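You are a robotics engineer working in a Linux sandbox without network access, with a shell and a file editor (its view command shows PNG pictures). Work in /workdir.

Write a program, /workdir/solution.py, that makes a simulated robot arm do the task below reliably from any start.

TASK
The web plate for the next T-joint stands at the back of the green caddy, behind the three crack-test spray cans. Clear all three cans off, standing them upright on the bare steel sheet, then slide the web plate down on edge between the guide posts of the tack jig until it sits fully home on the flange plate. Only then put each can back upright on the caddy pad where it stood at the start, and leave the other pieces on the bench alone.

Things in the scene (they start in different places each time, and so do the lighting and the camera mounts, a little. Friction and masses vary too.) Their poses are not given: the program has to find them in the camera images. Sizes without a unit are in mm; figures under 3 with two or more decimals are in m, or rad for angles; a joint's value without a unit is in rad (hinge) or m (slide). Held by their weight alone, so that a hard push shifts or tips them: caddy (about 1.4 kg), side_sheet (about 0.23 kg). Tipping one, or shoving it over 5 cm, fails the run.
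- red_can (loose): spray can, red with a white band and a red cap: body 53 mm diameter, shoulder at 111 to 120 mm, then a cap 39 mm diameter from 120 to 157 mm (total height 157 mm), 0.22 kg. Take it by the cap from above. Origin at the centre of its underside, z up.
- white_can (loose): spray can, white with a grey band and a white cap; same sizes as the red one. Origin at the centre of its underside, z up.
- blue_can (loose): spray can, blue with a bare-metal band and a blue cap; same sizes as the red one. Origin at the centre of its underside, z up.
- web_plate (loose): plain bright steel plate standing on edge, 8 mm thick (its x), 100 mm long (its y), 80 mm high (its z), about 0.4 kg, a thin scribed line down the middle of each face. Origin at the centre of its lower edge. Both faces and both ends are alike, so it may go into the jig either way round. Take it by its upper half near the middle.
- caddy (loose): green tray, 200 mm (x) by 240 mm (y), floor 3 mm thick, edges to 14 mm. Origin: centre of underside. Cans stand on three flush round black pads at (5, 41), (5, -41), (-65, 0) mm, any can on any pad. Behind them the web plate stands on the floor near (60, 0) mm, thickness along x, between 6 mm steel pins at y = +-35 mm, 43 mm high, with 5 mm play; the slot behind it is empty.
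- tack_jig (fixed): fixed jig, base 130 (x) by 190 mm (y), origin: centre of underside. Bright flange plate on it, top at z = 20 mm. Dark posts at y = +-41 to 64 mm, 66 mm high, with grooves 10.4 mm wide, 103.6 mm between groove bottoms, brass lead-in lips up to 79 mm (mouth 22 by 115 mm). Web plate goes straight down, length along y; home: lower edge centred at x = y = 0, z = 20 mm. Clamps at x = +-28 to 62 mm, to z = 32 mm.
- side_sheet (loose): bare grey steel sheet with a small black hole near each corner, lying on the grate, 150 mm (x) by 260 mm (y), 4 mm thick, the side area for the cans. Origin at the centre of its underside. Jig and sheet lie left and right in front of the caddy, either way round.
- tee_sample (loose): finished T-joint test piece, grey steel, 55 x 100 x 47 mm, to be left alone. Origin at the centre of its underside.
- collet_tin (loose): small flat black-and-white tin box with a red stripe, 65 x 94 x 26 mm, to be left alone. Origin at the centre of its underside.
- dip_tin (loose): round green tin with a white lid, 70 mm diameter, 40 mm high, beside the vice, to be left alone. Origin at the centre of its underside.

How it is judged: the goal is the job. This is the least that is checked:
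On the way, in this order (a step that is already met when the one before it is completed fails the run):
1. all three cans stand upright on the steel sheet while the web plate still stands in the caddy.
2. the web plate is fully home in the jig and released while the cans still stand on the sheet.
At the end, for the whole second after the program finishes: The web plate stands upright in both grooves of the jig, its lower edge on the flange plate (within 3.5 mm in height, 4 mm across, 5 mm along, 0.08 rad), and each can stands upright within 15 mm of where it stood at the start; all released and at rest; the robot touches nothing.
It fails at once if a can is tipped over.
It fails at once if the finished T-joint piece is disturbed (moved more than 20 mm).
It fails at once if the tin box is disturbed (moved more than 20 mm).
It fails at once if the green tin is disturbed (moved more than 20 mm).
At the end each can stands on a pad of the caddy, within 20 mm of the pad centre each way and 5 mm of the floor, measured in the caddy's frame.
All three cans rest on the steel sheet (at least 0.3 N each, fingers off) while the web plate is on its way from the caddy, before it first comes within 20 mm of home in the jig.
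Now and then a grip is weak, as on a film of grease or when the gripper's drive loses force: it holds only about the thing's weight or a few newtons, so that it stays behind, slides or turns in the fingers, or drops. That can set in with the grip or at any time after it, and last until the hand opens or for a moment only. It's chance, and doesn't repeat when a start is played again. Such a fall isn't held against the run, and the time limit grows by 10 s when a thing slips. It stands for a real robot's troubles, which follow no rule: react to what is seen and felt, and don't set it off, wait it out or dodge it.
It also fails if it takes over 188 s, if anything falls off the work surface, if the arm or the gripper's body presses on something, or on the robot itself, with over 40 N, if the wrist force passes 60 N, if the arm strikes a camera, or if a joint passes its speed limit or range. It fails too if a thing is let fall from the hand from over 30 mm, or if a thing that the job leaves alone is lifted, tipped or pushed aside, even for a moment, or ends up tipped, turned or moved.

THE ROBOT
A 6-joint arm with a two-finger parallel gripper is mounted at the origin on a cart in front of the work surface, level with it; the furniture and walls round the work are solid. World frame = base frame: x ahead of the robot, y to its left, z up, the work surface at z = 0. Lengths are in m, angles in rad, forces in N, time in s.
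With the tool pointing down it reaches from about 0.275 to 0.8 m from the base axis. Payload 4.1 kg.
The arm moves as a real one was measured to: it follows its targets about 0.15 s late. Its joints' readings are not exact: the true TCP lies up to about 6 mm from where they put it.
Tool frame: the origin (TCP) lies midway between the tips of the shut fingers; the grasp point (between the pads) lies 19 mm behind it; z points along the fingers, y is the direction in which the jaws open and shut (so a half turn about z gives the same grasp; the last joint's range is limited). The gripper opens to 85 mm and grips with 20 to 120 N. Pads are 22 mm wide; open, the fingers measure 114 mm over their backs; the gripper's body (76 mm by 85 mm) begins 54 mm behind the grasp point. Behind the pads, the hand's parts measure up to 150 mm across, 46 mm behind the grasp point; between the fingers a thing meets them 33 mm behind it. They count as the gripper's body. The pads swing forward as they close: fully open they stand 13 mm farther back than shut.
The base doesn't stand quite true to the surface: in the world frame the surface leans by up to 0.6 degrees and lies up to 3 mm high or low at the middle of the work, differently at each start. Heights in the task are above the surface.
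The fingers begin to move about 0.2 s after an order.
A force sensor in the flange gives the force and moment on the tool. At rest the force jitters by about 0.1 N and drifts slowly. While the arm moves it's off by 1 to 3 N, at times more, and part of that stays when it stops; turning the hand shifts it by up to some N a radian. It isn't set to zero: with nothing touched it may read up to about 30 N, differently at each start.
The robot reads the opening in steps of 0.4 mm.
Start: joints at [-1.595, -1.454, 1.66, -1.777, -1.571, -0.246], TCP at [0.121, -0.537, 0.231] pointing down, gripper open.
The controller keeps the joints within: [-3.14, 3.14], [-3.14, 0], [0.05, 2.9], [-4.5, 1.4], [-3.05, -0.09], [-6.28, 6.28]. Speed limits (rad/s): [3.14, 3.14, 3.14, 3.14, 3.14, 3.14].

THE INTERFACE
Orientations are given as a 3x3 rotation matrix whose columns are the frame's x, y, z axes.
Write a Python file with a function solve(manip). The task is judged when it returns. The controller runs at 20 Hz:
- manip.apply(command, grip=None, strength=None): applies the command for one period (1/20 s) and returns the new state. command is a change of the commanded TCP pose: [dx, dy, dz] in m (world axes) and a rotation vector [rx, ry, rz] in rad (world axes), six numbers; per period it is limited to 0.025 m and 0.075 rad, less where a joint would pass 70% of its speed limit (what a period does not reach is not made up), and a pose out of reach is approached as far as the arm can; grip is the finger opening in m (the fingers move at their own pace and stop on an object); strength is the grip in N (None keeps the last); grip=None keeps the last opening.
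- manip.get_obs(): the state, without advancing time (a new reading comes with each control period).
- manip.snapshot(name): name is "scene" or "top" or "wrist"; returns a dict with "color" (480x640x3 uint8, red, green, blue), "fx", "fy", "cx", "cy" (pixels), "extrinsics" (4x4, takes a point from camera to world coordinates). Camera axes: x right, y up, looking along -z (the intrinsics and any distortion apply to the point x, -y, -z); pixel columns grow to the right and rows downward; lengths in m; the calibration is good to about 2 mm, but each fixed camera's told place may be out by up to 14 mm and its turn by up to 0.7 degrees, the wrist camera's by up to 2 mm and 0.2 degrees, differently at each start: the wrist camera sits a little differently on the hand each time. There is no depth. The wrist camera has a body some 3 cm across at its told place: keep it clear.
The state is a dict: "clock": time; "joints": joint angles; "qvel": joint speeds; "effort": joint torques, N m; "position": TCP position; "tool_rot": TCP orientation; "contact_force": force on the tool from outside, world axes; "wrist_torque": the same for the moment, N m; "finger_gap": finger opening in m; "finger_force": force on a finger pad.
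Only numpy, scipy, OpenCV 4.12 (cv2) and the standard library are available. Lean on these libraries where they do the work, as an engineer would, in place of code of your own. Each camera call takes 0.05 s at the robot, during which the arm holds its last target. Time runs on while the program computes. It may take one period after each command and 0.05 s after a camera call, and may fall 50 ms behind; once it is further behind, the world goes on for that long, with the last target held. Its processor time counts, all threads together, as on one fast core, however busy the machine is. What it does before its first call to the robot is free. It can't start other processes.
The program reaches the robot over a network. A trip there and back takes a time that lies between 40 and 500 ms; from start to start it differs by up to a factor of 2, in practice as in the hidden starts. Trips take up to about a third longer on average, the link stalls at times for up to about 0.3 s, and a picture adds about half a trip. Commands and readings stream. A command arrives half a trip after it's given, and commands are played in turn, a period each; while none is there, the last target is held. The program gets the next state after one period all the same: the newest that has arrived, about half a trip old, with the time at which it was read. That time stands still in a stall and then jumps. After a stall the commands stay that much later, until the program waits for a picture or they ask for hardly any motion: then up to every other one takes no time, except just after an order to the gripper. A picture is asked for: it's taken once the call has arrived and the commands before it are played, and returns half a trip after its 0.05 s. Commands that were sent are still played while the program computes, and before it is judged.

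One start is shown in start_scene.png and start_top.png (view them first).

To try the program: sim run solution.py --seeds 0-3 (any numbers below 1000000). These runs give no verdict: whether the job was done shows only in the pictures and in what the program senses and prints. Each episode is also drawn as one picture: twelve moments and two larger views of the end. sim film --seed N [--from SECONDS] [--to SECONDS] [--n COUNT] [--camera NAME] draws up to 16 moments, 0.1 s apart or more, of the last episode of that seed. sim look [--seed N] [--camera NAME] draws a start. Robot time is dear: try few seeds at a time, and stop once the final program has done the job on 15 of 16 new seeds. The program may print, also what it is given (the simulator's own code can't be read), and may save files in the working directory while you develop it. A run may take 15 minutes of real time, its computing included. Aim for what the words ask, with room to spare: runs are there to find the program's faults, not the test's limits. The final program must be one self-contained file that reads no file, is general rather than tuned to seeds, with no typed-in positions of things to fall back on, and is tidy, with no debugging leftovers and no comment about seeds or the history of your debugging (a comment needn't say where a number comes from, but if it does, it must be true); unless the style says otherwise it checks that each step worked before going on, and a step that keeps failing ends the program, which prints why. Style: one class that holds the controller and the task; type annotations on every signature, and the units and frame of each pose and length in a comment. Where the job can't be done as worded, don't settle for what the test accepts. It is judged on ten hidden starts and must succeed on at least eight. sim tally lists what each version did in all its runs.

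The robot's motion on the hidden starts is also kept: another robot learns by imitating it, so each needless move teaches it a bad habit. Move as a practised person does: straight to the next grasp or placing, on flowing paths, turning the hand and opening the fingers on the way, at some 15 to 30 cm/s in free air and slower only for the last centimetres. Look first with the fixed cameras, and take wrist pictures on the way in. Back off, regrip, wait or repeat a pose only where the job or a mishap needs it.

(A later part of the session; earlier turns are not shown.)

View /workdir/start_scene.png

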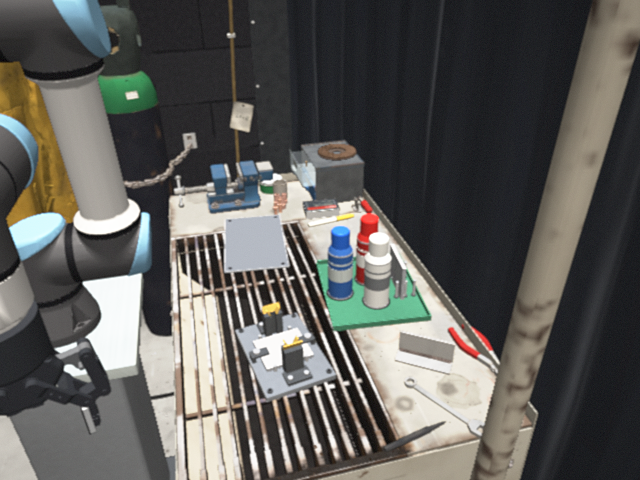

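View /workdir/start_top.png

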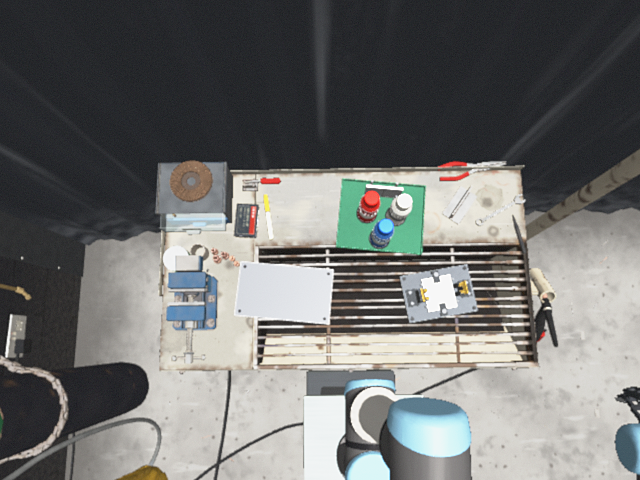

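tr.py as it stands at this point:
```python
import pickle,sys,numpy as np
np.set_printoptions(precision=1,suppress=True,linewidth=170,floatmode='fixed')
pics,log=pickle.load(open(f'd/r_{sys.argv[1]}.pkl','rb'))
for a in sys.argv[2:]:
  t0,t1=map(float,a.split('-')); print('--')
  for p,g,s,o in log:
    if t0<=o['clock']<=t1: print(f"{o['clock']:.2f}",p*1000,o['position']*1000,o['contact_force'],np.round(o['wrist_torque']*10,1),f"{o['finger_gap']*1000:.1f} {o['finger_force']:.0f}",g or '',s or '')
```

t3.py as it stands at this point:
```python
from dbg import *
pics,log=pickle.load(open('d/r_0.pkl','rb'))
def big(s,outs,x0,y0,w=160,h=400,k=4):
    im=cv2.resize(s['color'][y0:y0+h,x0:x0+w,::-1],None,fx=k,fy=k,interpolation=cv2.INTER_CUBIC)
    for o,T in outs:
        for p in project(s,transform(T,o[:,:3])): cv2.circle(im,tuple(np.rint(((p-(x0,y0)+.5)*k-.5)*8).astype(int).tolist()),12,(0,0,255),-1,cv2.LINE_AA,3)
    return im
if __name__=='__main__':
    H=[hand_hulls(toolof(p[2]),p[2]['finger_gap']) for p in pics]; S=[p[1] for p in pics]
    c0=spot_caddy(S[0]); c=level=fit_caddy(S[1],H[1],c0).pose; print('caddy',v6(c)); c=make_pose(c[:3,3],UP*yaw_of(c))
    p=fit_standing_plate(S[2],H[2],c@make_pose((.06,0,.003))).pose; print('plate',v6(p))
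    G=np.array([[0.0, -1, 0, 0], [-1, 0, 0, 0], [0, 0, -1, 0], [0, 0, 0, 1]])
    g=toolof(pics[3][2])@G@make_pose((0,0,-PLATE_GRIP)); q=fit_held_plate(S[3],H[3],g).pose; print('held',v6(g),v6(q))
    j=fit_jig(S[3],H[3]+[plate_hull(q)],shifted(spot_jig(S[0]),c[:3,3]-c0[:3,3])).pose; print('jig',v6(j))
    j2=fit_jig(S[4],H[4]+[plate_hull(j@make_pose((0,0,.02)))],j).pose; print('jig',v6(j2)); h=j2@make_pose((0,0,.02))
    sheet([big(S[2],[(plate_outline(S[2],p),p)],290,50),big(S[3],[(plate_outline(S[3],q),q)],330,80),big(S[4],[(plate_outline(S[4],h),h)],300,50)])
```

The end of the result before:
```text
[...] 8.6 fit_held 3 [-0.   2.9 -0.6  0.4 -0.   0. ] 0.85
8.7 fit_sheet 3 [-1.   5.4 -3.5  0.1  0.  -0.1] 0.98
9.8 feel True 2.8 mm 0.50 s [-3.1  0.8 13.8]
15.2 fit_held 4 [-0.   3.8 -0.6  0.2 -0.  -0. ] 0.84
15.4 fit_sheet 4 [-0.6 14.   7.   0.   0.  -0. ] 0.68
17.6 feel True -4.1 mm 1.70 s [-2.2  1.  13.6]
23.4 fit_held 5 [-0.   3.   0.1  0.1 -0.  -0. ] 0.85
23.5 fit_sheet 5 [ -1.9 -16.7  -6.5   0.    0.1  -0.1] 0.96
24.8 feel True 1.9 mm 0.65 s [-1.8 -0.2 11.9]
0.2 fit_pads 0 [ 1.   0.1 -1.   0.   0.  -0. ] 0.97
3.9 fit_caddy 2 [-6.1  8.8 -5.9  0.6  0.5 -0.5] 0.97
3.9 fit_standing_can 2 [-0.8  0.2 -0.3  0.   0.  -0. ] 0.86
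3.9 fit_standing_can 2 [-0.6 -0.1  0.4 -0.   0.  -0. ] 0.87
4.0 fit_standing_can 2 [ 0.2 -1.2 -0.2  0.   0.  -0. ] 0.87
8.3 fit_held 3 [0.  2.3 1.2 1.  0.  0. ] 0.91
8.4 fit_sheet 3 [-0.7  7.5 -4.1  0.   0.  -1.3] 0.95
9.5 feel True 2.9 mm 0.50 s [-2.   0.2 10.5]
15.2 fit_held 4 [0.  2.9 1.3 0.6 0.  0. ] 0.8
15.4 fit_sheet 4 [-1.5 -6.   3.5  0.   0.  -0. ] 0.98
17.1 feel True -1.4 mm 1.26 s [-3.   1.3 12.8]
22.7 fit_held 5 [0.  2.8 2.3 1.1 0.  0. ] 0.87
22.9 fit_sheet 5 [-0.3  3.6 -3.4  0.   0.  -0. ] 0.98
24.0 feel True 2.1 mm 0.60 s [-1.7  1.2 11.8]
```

```bash
cd /workdir; python3 tr.py 3 26.3-28; python3 tr.py 4 25.8-28; sim film --seed 2 --from 25.5 --to 27.5 --n 8
```

```text
--
26.33 [575.5 -90.0 185.7] [ 510.9 -119.5  185.8] [ -1.8  -4.2 -18.2] [-0.4 -2.4  0.8] 37.3 70  70.0
26.38 [587.8 -84.5 185.7] [ 523.1 -114.1  185.8] [ -1.7  -5.3 -19.9] [-0.3 -2.5  0.9] 37.3 70  70.0
26.43 [600.1 -79.0 185.7] [ 535.3 -108.6  185.8] [ -0.6  -4.9 -19.0] [-0.4 -2.4  0.8] 37.3 70  70.0
26.48 [612.4 -73.4 185.7] [ 545.6 -104.0  185.8] [ -0.5  -5.6 -19.4] [-0.3 -2.5  0.9] 37.3 70  70.0
26.53 [624.7 -67.9 185.7] [559.9 -97.6 185.8] [ -1.3  -6.3 -19.0] [-0.2 -2.4  1.0] 37.3 70  70.0
26.58 [636.8 -62.5 185.7] [572.2 -92.0 185.8] [ -1.3  -5.9 -20.6] [-0.4 -2.5  0.9] 37.3 70  70.0
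26.62 [648.0 -57.5 185.5] [582.5 -87.4 185.8] [ -0.9  -5.4 -18.6] [-0.3 -2.6  1.0] 37.3 70  70.0
26.68 [657.9 -53.1 184.7] [596.9 -81.0 185.8] [ -1.2  -5.0 -19.3] [-0.3 -2.5  0.9] 37.3 70  70.0
26.73 [666.1 -49.4 182.9] [609.2 -75.5 185.8] [ -1.5  -5.2 -19.8] [-0.3 -2.6  1.0] 37.3 70  70.0
26.77 [672.7 -46.4 179.7] [619.4 -70.9 185.8] [ -0.8  -4.3 -18.1] [-0.3 -2.8  0.7] 37.3 70  70.0
26.83 [677.9 -44.1 175.3] [633.2 -64.7 185.7] [ -1.3  -4.9 -18.6] [-0.0 -3.1  0.8] 37.3 70  70.0
26.88 [682.0 -42.3 169.7] [644.1 -59.8 185.2] [ -0.5  -6.1 -19.9] [ 0.2 -3.7  1.0] 37.3 70  70.0
26.93 [684.9 -41.0 162.5] [653.8 -55.3 184.1] [ -1.5  -5.0 -19.5] [ 0.3 -3.8  0.9] 37.3 70  70.0
26.98 [686.6 -40.2 153.9] [662.1 -51.5 182.1] [ -7.3  -4.7 -19.2] [ 0.3 15.5  0.7] 37.0 71  70.0
27.03 [687.4 -39.9 144.9] [668.4 -48.2 178.8] [-10.5  -5.0 -15.2] [ 0.2 32.6  0.6] 37.3 71  70.0
27.08 [687.5 -39.8 136.8] [674.4 -45.6 174.6] [ -2.9  -3.2 -18.7] [0.3 3.2 0.7] 37.0 71  70.0
27.13 [687.5 -39.8 130.4] [679.2 -43.5 169.3] [ -2.1  -4.7 -17.9] [1.0 5.2 0.9] 37.0 71  70.0
27.18 [687.5 -39.8 125.8] [682.3 -42.0 162.4] [ -5.7  -4.2 -16.8] [ 1.7 15.3  0.8] 37.0 71  70.0
27.23 [687.5 -39.8 122.9] [684.3 -41.0 154.6] [ -5.8  -5.4 -17.9] [ 2.5 19.8  0.9] 37.0 71  70.0
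27.27 [687.5 -39.8 121.5] [685.5 -40.5 147.9] [ -2.9  -4.6 -19.3] [0.7 4.5 0.8] 37.0 71  70.0
27.33 [687.5 -39.8 121.1] [686.5 -40.1 139.3] [ -2.9  -4.9 -19.1] [0.6 4.2 0.9] 37.0 71  70.0
27.38 [687.5 -39.8 121.1] [686.7 -39.9 133.1] [ -4.1  -4.2 -19.5] [0.8 7.7 0.8] 37.0 71  70.0
--
25.82 [626.8 -64.9 186.1] [563.9 -93.3 186.2] [ 7.1 -0.4 -1.9] [-0.3 -0.7  0.5] 37.0 70  70.0
25.86 [638.6 -59.6 186.1] [574.2 -88.8 186.2] [ 6.3 -1.6 -1.4] [-0.3 -0.6  0.5] 37.0 70  70.0
25.91 [649.5 -54.8 185.7] [586.6 -83.3 186.2] [ 5.7 -1.4 -1.3] [-0.3 -0.5  0.4] 37.0 70  70.0
25.96 [658.8 -50.7 184.6] [598.9 -77.8 186.2] [ 5.8 -1.5 -4.0] [-0.2 -0.7  0.5] 37.0 70  70.0
26.01 [666.5 -47.3 182.3] [611.3 -72.4 186.2] [ 5.4  0.7 -3.3] [-0.1 -0.7  0.4] 37.0 70  70.0
26.07 [672.6 -44.6 178.8] [625.3 -66.1 186.2] [ 5.8  0.2 -3.4] [-0.1 -1.2  0.5] 37.0 70  70.0
26.12 [677.4 -42.5 174.0] [636.7 -61.0 185.9] [ 5.8  0.8 -2.1] [ 0.1 -1.6  0.5] 37.0 70  70.0
26.17 [681.1 -40.8 167.8] [647.1 -56.3 185.2] [ 7.3 -0.0 -1.0] [ 0.2 -1.8  0.5] 37.0 70  70.0
26.21 [683.6 -39.7 160.1] [654.8 -52.9 184.0] [ 7.5  0.1 -0.8] [0.8 0.6 0.2] 37.0 70  70.0
26.27 [685.0 -39.1 151.2] [663.5 -48.8 181.0] [-5.3 -1.1  3.3] [-3.9 42.9  0.3] 37.0 71  70.0
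26.32 [685.5 -38.9 142.5] [669.5 -46.0 177.2] [ 3.0 -1.3 -0.3] [-2.5 15.1  0.3] 37.0 71  70.0
26.37 [685.5 -38.9 134.9] [675.1 -43.6 172.6] [ 6.4 -0.9 -0.9] [0.2 0.8 0.5] 37.0 71  70.0
26.41 [685.5 -38.9 129.1] [678.5 -42.1 167.5] [ 4.6 -0.8  0.5] [-0.9 10.0  0.5] 37.0 71  70.0
26.46 [685.5 -38.9 125.0] [681.1 -40.8 160.2] [2.5 0.1 0.2] [-1.2 15.3  0.4] 37.0 71  70.0
26.52 [685.5 -38.9 122.7] [683.2 -39.8 151.0] [ 3.0 -0.9 -1.2] [-0.8  8.3  0.5] 37.0 71  70.0
26.56 [685.5 -38.9 121.8] [684.1 -39.4 144.5] [ 3.7 -0.8 -1.2] [-0.6  4.1  0.5] 37.0 71  70.0
26.62 [685.5 -38.9 121.6] [684.8 -39.1 136.5] [ 6.6 -0.3 -1.6] [-0.4  2.4  0.4] 37.0 71  70.0
picture: /workdir/pics/part_0_2.png
```

```bash
cd /workdir; cat > t8.py <<'E'
from t3 import *
inv=np.linalg.inv
def load(k):
    pics,log=pickle.load(open(f'd/r_{k}.pkl','rb')); N=pickle.load(open(f'd/n_{k}.pkl','rb'))
    told=inv(toolof(pics[0][2]))@pics[0][1]['extrinsics']; true=shifted(told,-ALONG*(inv(N[0][3])@N[0][4][0])[1,3])
    out=[]
    for n,s,o,i in pics:
        T=s['extrinsics']@inv(told); out.append((with_edges({**s,'extrinsics':T@true}) if n[0]=='w' else s,T,hand_hulls(T,o['finger_gap'])))
    return out,N
if __name__=='__main__':
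  ims=[]
  for k in (3,4):
    P,N=load(k)
    for n in N:
        if n[1]=='fit_sheet' and n[2]==3:
            s=P[3][0]; T=n[4][0]
            X,Y=np.meshgrid(np.arange(-.082,.082,.0002),np.arange(-.137,-.1,.0002))
            im=sample(s['color'],project(s,transform(T,np.dstack([X,Y,X*0+.004]))))[...,::-1].copy()
            for p in sheet_outline(): cv2.circle(im,(int((p[0]+.082)/.0002+.5),int((p[1]+.137)/.0002+.5)),1,(0,0,255),-1)
            ims.append(cv2.resize(im,None,fx=2,fy=2))
  o=[]
  for k,i in ((3,3),(3,4),(4,3),(4,5)):
    P,N=load(k); s,T,H=P[i]; g=T@inv(grasp_on(np.eye(4),CAN_GRIP))@make_pose((0,.001,0)); o.append(big(s,[(can_outline(eye_in(s,g)),g)],305,170,205,300,4))
  cv2.imwrite('m.png',np.vstack(ims+[np.hstack(o[:2])])); cv2.imwrite('m0.png',np.hstack(o[2:]))
E
python3 t8.py
```

View /workdir/m.png

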